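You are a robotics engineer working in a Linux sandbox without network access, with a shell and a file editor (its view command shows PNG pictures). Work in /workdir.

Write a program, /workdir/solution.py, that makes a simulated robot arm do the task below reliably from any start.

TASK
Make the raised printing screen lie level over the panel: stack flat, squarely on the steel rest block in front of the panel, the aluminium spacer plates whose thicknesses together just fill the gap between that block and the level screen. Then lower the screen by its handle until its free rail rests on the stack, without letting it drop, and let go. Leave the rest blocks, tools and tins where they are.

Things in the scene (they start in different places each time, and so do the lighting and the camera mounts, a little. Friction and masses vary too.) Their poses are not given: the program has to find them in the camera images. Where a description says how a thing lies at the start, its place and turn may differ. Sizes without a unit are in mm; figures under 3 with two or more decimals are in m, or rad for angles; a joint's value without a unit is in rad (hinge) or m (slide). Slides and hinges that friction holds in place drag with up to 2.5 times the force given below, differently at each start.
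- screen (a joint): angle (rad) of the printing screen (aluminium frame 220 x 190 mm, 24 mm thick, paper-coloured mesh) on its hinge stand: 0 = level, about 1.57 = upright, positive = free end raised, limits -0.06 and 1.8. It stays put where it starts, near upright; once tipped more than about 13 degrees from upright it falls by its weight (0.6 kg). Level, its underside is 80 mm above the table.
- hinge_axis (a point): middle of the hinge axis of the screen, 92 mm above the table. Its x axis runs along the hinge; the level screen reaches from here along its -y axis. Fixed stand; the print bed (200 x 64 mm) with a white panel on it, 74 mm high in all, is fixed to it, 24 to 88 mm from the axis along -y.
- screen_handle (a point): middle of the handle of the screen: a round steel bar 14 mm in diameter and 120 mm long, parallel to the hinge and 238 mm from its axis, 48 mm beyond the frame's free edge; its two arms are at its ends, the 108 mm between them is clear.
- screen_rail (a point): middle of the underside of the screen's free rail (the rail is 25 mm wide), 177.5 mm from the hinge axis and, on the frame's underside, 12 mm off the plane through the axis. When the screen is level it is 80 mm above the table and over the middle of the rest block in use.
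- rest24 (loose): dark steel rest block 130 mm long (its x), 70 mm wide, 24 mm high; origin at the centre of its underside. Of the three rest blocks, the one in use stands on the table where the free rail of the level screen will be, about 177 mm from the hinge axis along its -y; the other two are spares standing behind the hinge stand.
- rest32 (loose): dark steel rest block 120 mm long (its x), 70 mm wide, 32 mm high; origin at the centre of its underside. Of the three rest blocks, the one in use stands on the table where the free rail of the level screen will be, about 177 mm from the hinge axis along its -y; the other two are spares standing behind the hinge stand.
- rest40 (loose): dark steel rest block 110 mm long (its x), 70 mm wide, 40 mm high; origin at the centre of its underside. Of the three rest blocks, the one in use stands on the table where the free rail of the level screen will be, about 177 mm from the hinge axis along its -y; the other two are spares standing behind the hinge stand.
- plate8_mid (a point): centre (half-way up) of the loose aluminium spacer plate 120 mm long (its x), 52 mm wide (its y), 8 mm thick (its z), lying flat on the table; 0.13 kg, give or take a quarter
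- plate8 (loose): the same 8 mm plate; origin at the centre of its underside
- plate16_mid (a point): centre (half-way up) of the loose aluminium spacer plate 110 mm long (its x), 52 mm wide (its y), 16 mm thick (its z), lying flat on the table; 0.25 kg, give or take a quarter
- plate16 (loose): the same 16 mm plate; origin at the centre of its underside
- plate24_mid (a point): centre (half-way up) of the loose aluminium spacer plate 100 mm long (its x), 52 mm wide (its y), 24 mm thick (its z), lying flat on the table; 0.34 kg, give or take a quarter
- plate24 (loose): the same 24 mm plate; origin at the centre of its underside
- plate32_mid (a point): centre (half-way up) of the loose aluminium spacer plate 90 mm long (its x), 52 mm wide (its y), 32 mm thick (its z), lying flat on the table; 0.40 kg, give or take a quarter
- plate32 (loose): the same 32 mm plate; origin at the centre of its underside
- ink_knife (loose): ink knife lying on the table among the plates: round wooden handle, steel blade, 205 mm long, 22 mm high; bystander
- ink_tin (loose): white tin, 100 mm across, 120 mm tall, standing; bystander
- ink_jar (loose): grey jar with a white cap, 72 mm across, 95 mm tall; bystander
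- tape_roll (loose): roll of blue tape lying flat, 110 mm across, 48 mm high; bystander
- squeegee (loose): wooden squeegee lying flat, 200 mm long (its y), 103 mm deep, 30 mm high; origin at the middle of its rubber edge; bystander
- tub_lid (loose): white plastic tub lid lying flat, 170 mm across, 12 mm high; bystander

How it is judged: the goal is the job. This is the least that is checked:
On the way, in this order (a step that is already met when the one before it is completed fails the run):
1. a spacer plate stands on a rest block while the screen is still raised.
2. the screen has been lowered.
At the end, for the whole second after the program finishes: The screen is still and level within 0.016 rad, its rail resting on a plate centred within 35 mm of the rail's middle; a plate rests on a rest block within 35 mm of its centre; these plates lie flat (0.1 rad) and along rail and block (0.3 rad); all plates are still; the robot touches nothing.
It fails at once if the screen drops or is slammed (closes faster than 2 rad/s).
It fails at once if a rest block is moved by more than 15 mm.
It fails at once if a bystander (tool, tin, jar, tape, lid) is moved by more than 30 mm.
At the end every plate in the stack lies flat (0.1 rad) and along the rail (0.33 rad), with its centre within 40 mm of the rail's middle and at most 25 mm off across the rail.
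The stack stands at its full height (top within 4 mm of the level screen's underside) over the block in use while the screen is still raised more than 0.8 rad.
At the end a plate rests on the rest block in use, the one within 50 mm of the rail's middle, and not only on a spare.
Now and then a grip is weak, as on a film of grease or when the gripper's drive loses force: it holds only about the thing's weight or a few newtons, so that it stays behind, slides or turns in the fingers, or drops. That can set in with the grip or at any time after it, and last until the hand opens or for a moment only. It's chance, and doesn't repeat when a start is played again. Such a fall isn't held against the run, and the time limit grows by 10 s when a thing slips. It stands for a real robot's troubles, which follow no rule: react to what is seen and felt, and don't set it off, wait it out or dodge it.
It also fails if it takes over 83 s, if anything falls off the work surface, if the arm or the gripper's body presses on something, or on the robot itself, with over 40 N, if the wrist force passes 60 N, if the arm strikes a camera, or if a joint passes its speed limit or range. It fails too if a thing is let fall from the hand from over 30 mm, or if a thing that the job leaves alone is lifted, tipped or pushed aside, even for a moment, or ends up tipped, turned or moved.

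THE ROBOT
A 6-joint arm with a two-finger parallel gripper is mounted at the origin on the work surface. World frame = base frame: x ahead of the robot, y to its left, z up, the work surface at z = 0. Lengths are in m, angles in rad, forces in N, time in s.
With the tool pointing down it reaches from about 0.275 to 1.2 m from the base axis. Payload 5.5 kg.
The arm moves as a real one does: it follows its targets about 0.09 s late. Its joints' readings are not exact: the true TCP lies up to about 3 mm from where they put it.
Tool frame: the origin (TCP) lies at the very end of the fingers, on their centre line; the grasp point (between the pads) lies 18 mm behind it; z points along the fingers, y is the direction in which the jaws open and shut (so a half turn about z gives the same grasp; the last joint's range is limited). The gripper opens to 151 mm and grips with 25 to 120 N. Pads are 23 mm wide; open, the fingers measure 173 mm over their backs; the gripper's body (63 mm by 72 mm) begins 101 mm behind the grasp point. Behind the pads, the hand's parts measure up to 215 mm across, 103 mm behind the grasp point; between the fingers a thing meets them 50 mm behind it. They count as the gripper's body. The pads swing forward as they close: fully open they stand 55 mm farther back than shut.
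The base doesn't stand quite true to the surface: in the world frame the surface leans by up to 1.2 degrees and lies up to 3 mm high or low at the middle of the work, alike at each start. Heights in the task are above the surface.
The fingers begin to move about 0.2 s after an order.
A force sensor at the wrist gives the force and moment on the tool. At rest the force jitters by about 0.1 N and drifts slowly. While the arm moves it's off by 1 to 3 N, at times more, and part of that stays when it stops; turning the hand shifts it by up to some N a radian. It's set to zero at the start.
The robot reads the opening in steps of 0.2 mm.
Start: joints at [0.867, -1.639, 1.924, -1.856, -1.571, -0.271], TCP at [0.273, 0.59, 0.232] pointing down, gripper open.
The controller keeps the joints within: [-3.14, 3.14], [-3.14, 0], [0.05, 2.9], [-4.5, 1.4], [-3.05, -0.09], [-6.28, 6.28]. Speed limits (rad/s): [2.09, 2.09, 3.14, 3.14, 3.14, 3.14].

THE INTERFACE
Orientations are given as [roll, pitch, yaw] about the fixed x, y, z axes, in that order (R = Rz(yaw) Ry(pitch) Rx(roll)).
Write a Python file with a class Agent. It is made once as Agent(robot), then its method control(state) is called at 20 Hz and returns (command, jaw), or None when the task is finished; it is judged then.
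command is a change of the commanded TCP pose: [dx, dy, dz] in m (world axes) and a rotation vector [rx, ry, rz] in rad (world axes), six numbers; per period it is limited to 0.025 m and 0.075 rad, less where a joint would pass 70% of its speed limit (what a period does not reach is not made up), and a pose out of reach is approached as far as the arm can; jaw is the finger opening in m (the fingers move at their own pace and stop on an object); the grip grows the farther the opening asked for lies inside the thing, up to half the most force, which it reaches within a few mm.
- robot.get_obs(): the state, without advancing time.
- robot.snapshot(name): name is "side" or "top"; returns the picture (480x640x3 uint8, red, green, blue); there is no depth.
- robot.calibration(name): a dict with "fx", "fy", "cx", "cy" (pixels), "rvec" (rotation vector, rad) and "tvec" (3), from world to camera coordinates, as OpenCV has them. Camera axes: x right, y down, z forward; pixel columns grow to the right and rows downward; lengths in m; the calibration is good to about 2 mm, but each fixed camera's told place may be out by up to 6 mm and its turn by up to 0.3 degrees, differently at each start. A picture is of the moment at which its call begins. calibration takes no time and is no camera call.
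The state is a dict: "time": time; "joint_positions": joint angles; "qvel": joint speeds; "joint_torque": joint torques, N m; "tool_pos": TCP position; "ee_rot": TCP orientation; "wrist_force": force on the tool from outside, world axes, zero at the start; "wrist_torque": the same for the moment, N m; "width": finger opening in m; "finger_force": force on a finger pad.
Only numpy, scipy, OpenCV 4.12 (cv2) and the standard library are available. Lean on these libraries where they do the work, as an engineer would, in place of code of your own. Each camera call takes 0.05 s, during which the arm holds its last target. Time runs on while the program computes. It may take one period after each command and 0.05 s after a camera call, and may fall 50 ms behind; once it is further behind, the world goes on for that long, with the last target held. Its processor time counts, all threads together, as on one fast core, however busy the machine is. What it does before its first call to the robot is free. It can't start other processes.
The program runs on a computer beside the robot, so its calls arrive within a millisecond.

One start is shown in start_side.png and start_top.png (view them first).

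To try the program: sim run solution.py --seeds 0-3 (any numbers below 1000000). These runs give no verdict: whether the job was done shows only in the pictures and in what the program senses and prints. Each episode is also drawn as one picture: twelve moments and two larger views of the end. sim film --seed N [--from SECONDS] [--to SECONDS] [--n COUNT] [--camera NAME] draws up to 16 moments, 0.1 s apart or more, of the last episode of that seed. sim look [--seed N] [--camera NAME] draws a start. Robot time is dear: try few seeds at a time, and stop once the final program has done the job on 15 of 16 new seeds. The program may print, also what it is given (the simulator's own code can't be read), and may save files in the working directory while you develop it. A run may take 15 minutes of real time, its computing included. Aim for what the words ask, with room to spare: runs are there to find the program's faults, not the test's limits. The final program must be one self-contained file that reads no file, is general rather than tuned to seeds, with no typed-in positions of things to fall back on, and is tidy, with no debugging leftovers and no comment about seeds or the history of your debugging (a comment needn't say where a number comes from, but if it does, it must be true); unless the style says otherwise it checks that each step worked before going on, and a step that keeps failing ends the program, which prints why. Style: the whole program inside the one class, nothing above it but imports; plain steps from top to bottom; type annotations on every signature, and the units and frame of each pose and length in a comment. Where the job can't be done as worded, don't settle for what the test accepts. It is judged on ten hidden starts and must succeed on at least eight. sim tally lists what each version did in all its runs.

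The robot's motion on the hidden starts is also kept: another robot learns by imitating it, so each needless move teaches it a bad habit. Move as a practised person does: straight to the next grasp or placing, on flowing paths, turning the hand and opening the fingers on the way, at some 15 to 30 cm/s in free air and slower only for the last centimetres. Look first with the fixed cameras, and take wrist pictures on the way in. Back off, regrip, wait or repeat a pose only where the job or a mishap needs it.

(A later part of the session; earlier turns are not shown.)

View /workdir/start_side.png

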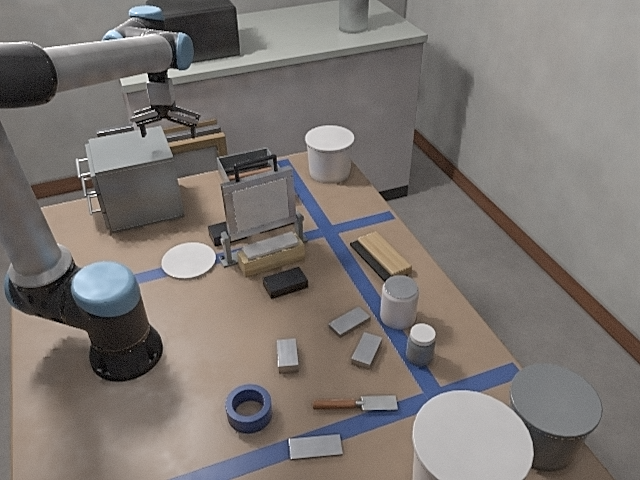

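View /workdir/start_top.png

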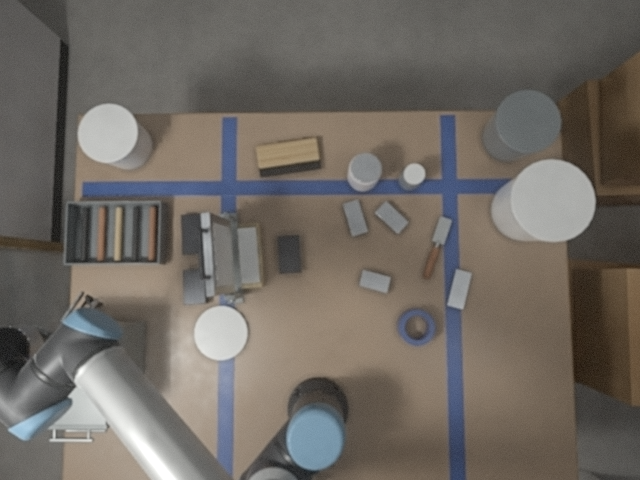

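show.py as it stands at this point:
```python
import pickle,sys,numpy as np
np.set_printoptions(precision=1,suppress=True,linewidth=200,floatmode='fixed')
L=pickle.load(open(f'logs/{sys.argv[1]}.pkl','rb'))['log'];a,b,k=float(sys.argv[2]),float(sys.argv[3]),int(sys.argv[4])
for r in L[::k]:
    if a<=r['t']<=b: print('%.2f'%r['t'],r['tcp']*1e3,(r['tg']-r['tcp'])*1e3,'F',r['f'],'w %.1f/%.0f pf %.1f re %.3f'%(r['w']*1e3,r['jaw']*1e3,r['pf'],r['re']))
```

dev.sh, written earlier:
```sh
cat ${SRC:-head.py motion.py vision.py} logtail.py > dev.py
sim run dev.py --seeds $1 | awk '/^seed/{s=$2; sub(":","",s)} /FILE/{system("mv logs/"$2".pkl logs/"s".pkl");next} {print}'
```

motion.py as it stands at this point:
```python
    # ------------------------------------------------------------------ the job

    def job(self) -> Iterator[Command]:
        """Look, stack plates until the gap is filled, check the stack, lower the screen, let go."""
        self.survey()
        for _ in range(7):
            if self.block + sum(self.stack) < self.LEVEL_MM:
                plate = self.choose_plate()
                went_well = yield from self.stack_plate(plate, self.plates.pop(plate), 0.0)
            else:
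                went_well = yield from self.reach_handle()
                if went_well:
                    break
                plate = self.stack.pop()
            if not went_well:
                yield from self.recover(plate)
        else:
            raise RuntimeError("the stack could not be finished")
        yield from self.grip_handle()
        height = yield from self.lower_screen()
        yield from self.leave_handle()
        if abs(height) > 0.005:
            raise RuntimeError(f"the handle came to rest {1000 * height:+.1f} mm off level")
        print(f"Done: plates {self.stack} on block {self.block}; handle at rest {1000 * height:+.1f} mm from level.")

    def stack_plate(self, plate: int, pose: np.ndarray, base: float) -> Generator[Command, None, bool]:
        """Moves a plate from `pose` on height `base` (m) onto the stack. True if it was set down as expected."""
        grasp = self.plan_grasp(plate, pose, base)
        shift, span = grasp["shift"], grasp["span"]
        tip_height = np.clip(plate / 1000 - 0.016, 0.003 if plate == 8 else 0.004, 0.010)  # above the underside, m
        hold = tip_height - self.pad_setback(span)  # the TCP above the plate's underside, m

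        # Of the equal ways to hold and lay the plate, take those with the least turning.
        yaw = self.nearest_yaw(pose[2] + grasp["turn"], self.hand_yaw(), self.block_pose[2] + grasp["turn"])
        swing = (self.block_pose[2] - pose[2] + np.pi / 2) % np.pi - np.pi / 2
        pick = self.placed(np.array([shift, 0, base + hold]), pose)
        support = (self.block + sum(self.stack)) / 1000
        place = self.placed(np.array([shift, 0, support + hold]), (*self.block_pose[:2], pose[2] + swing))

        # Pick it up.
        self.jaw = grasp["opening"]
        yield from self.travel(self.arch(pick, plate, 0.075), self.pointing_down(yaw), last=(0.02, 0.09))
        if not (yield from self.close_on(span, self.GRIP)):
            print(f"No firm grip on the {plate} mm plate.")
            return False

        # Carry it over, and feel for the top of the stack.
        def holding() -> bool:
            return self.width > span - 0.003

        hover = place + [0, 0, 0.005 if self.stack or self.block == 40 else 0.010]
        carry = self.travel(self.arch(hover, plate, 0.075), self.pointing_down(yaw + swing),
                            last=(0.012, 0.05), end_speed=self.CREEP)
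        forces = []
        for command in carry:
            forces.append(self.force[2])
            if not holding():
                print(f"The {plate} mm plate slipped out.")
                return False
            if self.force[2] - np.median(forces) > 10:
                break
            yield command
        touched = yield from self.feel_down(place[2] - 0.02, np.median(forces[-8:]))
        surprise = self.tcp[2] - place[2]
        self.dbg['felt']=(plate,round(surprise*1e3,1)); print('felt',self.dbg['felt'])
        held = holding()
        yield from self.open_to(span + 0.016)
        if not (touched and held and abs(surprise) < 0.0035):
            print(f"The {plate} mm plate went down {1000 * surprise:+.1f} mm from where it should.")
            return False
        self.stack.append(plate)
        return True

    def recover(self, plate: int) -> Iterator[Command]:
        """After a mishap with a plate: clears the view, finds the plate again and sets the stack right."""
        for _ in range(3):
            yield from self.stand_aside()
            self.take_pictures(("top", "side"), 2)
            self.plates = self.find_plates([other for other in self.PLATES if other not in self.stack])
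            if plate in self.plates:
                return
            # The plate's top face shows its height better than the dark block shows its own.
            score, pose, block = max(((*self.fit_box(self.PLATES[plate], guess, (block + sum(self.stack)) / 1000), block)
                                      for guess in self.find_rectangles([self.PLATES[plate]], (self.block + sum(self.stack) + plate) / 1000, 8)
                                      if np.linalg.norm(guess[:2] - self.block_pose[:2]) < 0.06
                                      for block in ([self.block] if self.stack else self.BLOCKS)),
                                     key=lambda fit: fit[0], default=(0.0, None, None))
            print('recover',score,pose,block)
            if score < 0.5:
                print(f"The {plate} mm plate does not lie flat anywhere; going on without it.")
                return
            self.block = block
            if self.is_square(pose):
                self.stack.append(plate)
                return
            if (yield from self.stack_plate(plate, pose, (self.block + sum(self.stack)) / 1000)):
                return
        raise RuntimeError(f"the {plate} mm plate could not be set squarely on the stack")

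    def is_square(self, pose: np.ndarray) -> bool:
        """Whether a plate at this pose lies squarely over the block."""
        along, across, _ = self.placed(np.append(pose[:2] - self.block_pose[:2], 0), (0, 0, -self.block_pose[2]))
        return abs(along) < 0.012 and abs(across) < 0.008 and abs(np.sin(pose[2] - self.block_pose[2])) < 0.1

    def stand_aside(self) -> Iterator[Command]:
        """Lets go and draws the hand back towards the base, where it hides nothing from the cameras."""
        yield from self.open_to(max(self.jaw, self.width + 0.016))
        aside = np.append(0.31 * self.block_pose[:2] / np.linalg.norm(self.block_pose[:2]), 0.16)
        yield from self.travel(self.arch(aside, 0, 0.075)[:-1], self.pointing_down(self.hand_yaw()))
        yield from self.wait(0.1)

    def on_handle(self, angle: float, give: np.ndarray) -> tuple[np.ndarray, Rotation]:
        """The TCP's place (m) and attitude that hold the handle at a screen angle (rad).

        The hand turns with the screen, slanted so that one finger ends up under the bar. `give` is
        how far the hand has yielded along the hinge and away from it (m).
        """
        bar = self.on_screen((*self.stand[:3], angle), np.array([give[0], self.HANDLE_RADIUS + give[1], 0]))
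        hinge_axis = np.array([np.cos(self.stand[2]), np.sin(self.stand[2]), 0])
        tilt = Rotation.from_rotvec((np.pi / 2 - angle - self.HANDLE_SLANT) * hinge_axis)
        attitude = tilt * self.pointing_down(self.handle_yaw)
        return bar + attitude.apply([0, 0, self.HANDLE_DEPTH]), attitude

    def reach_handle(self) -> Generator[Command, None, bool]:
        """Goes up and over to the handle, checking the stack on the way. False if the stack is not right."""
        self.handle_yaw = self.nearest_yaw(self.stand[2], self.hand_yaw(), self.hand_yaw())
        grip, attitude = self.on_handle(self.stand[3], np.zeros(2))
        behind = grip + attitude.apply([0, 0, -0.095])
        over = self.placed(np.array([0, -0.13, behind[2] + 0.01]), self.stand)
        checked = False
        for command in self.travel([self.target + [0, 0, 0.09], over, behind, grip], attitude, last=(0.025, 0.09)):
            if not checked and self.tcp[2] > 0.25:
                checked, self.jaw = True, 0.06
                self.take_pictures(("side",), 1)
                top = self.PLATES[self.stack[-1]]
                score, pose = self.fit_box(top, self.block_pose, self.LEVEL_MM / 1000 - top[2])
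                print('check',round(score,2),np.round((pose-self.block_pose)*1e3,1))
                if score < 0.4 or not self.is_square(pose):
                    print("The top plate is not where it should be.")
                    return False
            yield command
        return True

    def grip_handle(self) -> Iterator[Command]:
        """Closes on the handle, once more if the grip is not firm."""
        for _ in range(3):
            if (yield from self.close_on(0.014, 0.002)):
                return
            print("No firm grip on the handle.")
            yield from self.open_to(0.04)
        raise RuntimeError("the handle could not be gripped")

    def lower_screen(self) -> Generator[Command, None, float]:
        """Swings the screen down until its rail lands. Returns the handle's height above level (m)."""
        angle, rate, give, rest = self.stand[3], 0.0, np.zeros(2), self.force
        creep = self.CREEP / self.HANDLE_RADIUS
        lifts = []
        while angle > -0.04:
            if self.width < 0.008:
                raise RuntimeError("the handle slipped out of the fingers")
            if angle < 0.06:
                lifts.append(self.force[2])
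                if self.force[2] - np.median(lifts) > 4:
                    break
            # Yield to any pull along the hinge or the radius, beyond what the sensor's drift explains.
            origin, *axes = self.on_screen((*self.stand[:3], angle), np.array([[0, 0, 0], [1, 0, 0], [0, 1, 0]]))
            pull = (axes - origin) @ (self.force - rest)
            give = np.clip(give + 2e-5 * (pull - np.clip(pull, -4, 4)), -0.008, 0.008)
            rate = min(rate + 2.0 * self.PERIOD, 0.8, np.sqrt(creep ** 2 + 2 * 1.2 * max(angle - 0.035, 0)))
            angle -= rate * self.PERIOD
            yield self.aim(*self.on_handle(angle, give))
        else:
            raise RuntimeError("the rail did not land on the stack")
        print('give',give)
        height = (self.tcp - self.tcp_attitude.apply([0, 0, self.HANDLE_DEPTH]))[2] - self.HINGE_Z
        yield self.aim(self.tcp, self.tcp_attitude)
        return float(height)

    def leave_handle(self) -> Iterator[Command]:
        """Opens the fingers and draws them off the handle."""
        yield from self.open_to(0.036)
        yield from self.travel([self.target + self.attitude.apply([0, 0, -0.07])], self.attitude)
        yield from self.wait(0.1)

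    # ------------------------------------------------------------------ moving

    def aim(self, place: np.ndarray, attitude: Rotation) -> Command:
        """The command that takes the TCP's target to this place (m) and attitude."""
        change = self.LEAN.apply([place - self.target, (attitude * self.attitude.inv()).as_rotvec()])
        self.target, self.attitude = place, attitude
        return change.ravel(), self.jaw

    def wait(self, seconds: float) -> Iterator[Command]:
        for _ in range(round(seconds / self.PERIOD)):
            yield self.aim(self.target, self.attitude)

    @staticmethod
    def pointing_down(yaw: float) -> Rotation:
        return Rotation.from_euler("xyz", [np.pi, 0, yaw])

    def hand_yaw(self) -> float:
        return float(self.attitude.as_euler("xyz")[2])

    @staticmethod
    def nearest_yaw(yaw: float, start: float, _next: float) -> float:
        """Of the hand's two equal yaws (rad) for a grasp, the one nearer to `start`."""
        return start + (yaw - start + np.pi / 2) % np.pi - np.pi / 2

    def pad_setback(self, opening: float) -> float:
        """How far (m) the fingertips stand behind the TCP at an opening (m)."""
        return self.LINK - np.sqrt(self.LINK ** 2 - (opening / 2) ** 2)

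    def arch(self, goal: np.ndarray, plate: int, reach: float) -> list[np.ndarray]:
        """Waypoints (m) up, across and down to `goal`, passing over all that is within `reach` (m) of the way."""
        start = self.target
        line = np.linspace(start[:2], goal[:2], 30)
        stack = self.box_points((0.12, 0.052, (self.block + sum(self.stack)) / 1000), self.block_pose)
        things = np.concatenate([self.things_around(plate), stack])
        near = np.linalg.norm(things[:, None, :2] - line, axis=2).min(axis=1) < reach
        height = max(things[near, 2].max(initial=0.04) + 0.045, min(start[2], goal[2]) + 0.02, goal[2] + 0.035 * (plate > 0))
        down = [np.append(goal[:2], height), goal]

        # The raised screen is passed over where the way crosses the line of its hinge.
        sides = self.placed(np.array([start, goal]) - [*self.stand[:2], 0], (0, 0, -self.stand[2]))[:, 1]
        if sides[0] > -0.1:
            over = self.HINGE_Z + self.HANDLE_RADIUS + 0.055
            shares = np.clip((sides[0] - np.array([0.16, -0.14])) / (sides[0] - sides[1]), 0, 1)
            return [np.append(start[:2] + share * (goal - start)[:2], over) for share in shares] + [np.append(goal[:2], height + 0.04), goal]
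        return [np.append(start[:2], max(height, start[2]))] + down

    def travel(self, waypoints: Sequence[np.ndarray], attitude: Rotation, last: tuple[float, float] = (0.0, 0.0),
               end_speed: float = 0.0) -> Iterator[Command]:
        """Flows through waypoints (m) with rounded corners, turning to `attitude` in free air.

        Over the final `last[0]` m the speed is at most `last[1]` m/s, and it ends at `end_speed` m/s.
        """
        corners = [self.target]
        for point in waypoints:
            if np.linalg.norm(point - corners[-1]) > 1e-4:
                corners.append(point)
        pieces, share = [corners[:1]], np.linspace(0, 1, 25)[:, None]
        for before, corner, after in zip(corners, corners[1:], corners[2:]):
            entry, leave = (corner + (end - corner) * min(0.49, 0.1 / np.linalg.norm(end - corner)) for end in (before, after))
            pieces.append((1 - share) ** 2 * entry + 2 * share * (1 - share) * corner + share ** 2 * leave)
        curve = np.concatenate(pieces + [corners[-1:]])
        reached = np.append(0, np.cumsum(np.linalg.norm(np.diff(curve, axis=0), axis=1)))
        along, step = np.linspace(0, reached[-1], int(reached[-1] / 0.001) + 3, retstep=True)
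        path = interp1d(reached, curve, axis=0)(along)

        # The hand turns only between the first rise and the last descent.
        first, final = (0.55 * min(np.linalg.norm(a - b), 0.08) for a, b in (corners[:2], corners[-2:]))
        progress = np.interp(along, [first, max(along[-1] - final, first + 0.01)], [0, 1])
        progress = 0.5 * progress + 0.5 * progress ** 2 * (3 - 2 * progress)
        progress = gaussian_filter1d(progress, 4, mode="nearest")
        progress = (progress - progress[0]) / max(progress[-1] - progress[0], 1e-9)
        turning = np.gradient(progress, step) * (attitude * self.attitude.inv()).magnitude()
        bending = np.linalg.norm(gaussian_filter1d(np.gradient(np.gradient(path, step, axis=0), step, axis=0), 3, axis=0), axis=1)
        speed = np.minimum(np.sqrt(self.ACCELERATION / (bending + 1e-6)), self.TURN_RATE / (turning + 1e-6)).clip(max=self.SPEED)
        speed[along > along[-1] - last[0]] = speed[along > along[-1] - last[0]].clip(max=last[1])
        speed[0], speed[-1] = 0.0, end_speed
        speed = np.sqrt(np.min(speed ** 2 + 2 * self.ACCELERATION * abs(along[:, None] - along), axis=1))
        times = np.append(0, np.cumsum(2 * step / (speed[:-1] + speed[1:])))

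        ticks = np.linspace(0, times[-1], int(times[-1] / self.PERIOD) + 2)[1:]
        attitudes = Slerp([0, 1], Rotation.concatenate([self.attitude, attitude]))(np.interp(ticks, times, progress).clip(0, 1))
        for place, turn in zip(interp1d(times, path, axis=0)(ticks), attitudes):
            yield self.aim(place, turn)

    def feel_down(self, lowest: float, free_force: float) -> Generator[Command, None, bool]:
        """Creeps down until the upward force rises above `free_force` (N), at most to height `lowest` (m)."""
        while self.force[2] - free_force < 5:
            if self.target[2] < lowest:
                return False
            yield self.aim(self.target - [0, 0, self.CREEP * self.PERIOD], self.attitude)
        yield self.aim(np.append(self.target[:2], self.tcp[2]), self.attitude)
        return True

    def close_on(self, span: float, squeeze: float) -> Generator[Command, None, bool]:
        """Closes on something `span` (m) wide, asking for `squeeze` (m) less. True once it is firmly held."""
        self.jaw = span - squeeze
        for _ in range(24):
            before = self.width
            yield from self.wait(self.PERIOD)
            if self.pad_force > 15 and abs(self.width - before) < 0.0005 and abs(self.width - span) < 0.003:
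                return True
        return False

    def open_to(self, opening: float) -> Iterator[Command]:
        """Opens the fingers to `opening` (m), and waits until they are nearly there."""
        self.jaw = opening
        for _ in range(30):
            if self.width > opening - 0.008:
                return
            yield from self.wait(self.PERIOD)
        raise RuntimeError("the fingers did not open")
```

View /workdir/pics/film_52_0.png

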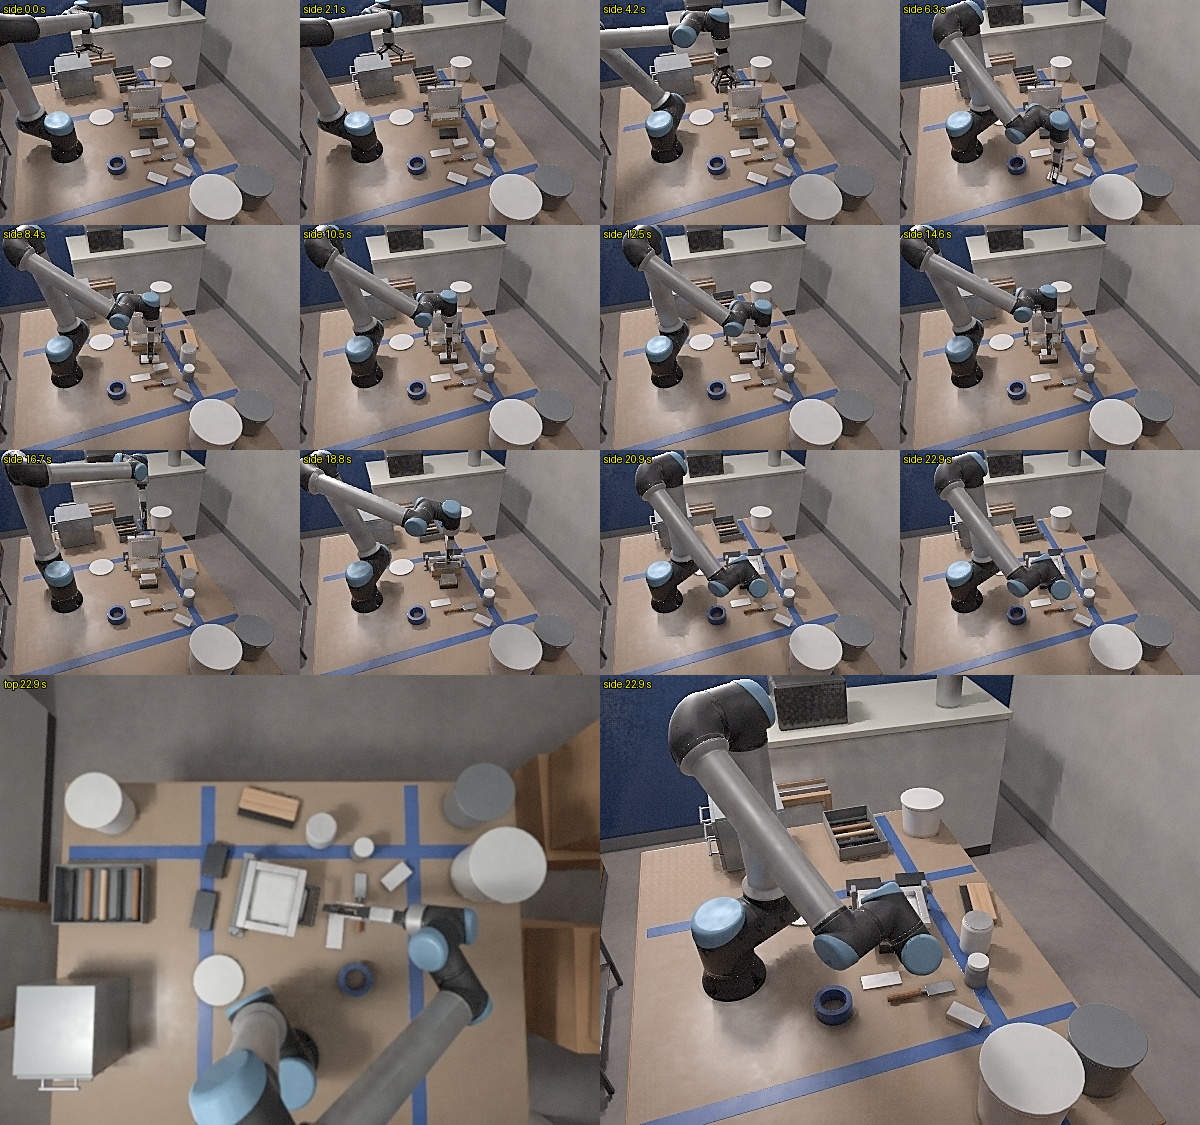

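```bash
cd /workdir; python3 - <<'E'
s=open('motion.py').read()
def R(a,b):
    global s
    assert a in s,a
    s=s.replace(a,b)
R('''        # Of the equal ways to hold and lay the plate, take those with the least turning.
        yaw = self.nearest_yaw(pose[2] + grasp["turn"], self.hand_yaw(), self.block_pose[2] + grasp["turn"])
        swing = (self.block_pose[2] - pose[2] + np.pi / 2) % np.pi - np.pi / 2
''','''        # A half turn changes neither grasp nor plate, so the hand stays within a quarter turn of the block.
        yaw = self.block_pose[2] + self.least_turn(pose[2] + grasp["turn"] - self.block_pose[2])
        swing = self.least_turn(self.block_pose[2] - pose[2])
''')
a=s.index('    def nearest_yaw');b=s.index('    def pad_setback')
s=s[:a]+'''    def least_turn(angle: float) -> float:
        """The smallest turn (rad) that equals `angle` but for half turns."""
        return (angle + np.pi / 2) % np.pi - np.pi / 2

'''+s[b:]
R("        self.handle_yaw = self.nearest_yaw(self.stand[2], self.hand_yaw(), self.hand_yaw())\n","")
R("self.handle_yaw","self.stand[2]")
R("self.close_on(span, self.GRIP)","self.close_on(span, 0.0025 + abs(shift) / 20)")
R("return self.width > span - 0.003","return self.pad_force > 0.3")
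R("self.arch(pick, plate, 0.075)","self.arch(pick, plate)");R("self.arch(hover, plate, 0.075)","self.arch(hover, plate)");R("self.arch(aside, 0, 0.075)","self.arch(aside, 0)")
R("plate: int, reach: float) -> list","plate: int) -> list");R("all that is within `reach` (m) of the way","all that is near the way");R("< reach","< 0.085")
R("if sides[0] > -0.1:","if sides[0] > 0:")
R("first, final = (0.55 * min(np.linalg.norm(a - b), 0.08)","first, final = (0.55 * np.linalg.norm(a - b)")
R("creep = self.CREEP / self.HANDLE_RADIUS","creep = 0.04  # rad/s")
R("np.median(lifts) > 4","np.median(lifts) > 3");R("if angle < 0.06:","if angle < 0.03:");R("angle - 0.035","angle - 0.022")
R("2e-5 * (pull - np.clip(pull, -4, 4))","3e-5 * (pull - np.clip(pull, -3, 3))")
R('''        yield self.aim(self.tcp, self.tcp_attitude)
''','''        yield self.aim(*self.on_handle(angle + 4 * creep * self.PERIOD, give))  # takes back the arm's lag
''')
R("abs(self.width - span) < 0.003","abs(self.width - span) < 0.004")
open('motion.py','w').write(s)
E
sed -i '/GRIP = 0.006/d' head.py; bash dev.sh 11,12,14,15,37,45 | grep -v drawn
```

```text
seed 11: ran (23.35 s, 1.5 s of it while the program computed)
  peaks (forces smoothed over 0.04 s; joint_speed as a share of its limit): {'wrist_N': 17.27, 'joint_speed': 0.38}
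  printed:
    felt (16, np.float64(-0.0))
    felt (32, np.float64(0.1))
    check 0.71 [-0.6  0.4 -8.6]
    give [-0.00173576  0.00058045]
    Done: plates [16, 32] on block 32; handle at rest -1.0 mm from level.
seed 12: ran (25.02 s, 1.68 s of it while the program computed)
  peaks (forces smoothed over 0.04 s; joint_speed as a share of its limit): {'wrist_N': 11.45, 'joint_speed': 0.38}
  printed:
    felt (32, np.float64(0.0))
    felt (16, np.float64(0.3))
    check 0.91 [-0.4 -0.8 -6.9]
    give [-0.00348877 -0.00133349]
    Done: plates [32, 16] on block 32; handle at rest -1.3 mm from level.
seed 14: ran (25.52 s, 1.57 s of it while the program computed)
  peaks (forces smoothed over 0.04 s; joint_speed as a share of its limit): {'wrist_N': 13.26, 'joint_speed': 0.48}
  printed:
    felt (8, np.float64(-0.7))
    felt (32, np.float64(0.1))
    check 0.85 [-3.4  1.4 14.7]
    give [-0.00353914  0.0016348 ]
    Done: plates [8, 32] on block 40; handle at rest -1.0 mm from level.
seed 15: ran (26.02 s, 1.72 s of it while the program computed)
  peaks (forces smoothed over 0.04 s; joint_speed as a share of its limit): {'wrist_N': 18.09, 'joint_speed': 0.42}
  printed:
    felt (16, np.float64(-0.1))
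    felt (32, np.float64(-0.1))
    check 0.88 [ 0.  -2.6  9.8]
    give [-0.00086419 -0.00165292]
    Done: plates [16, 32] on block 32; handle at rest -1.3 mm from level.
seed 37: ran (25.0 s, 1.55 s of it while the program computed)
  peaks (forces smoothed over 0.04 s; joint_speed as a share of its limit): {'wrist_N': 17.8, 'joint_speed': 0.51}
  printed:
    felt (32, np.float64(-0.1))
    felt (16, np.float64(0.2))
    check 0.94 [ 1.7  2.3 14.3]
    give [-0.00357128  0.00148951]
    Done: plates [32, 16] on block 32; handle at rest -0.8 mm from level.
seed 45: ran (32.67 s, 1.97 s of it while the program computed)
  peaks (forces smoothed over 0.04 s; joint_speed as a share of its limit): {'wrist_N': 14.47, 'joint_speed': 0.45}
  printed:
    felt (16, np.float64(-7.9))
    The 16 mm plate went down -7.9 mm from where it should.
    recover 0.7708407612025585 [0.48606306 0.05318668 0.12556163] 24
    felt (8, np.float64(0.2))
    felt (32, np.float64(0.2))
    check 0.72 [-0.2  1.3 28.3]
    give [-0.00404876  0.00033676]
    Done: plates [16, 8, 32] on block 24; handle at rest -0.5 mm from level.
6 run
```

```bash
cd /workdir; python3 show.py 37 11.2 14.2 2; sim film --seed 37 --from 11.5 --to 14 --n 6 --camera side
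```

```text
11.25 [624.9 -78.4 165.0] [ 17.7 -30.3  -0.3] F [ 4.1  2.2 -1.5] w 69.9/70 pf 0.0 re 0.136
11.35 [ 638.9 -102.2  164.8] [ 17.6 -30.2  -3.5] F [3.9 2.2 0.9] w 69.9/70 pf 0.0 re 0.128
11.45 [ 653.1 -126.0  162.5] [ 16.6 -28.6 -10.5] F [ 3.2 -1.2  2.7] w 69.9/70 pf 0.0 re 0.117
11.55 [ 666.6 -148.8  155.1] [ 12.8 -22.3 -18.1] F [ 4.8 -1.2  0.4] w 69.9/70 pf 0.0 re 0.095
11.65 [ 677.3 -167.1  141.5] [  8.1 -14.3 -25.2] F [ 4.9 -1.1  0.7] w 69.9/70 pf 0.0 re 0.077
11.75 [ 684.3 -179.1  122.4] [  3.6  -6.6 -32.7] F [6.4 1.3 1.1] w 69.9/70 pf 0.0 re 0.064
11.85 [ 687.8 -185.1   97.2] [  0.2  -0.7 -35.2] F [ 6.1 -0.0  1.7] w 69.9/70 pf 0.0 re 0.015
11.95 [ 688.2 -186.0   69.5] [ -0.2   0.2 -31.8] F [5.6 1.0 0.3] w 69.9/70 pf 0.0 re 0.001
12.05 [ 687.9 -185.8   43.8] [  0.1  -0.0 -21.7] F [ 4.5  0.0 -1.8] w 69.9/70 pf 0.0 re 0.001
12.15 [ 687.8 -185.7   25.9] [  0.3  -0.1 -13.0] F [ 5.1  0.2 -1.3] w 69.9/70 pf 0.0 re 0.001
12.25 [ 687.8 -185.7   15.1] [  0.3  -0.1 -11.0] F [ 5.3 -0.0 -0.2] w 69.9/70 pf 0.0 re 0.001
12.35 [ 688.0 -185.8    6.4] [ 0.0 -0.0 -6.7] F [ 4.5  1.3 -1.2] w 69.9/70 pf 0.0 re 0.000
12.45 [ 687.7 -185.7    0.3] [ 0.3 -0.1 -0.6] F [ 5.1  0.6 -1.1] w 69.9/48 pf 0.0 re 0.001
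12.55 [ 687.8 -185.7   -0.6] [ 0.2 -0.1  0.2] F [5.1 0.6 0.1] w 69.9/48 pf 0.0 re 0.001
12.65 [ 688.1 -185.8   -0.4] [-0.1  0.0  0.0] F [ 5.0  0.7 -0.2] w 63.6/48 pf 0.0 re 0.000
12.75 [ 688.3 -186.0   -0.0] [-0.3  0.2 -0.3] F [ 7.6 -0.4  4.5] w 49.8/48 pf 50.4 re 0.001
12.85 [ 688.5 -186.0    0.3] [-0.5  0.2  3.8] F [5.3 0.9 3.9] w 49.6/48 pf 56.8 re 0.001
12.95 [ 687.7 -185.6    2.4] [ 0.4 -0.2 14.9] F [ 4.5  1.4 -5.0] w 49.6/48 pf 56.9 re 0.001
13.05 [ 687.4 -185.5   12.9] [ 0.7 -0.3 26.6] F [ 4.4  0.5 -5.6] w 49.6/48 pf 56.9 re 0.002
13.15 [ 687.4 -185.5   32.5] [ 0.6 -0.3 34.7] F [ 4.6  0.8 -5.4] w 49.6/48 pf 56.9 re 0.002
13.25 [ 687.7 -185.6   59.0] [ 0.1  0.3 35.9] F [ 6.9 -0.1 -3.6] w 49.6/48 pf 56.9 re 0.008
13.35 [ 687.8 -185.4   87.0] [-2.7  5.8 33.7] F [ 7.1 -0.2 -2.6] w 49.6/48 pf 56.9 re 0.059
13.45 [ 686.0 -181.5  113.7] [-6.7 13.8 26.5] F [ 5.0 -0.3 -1.2] w 49.6/48 pf 56.9 re 0.079
13.55 [ 681.2 -171.3  135.2] [-10.8  22.1  19.1] F [ 6.2 -0.8 -2.0] w 49.6/48 pf 56.9 re 0.097
13.65 [ 673.2 -154.5  150.7] [-14.2  29.3  11.6] F [ 5.5 -1.9 -1.3] w 49.6/48 pf 56.9 re 0.122
13.75 [ 662.3 -131.9  160.4] [-15.2  31.4   4.5] F [ 4.0  0.9 -0.7] w 49.6/48 pf 56.9 re 0.135
13.85 [ 650.6 -107.2  164.4] [-14.9  30.6   0.6] F [ 2.6  1.4 -2.0] w 49.6/48 pf 56.9 re 0.138
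13.95 [638.8 -83.0 164.9] [-14.3  29.6   0.1] F [ 3.5  1.1 -3.2] w 49.6/48 pf 56.9 re 0.138
14.05 [627.4 -59.6 164.8] [-14.0  29.3   0.2] F [ 3.8  1.7 -3.1] w 49.6/48 pf 56.9 re 0.139
14.15 [616.3 -36.4 164.7] [-14.2  29.7   0.3] F [ 3.5  0.9 -1.2] w 49.6/48 pf 56.9 re 0.138
picture: /workdir/pics/part_0_37.png
```

View /workdir/pics/part_0_37.png

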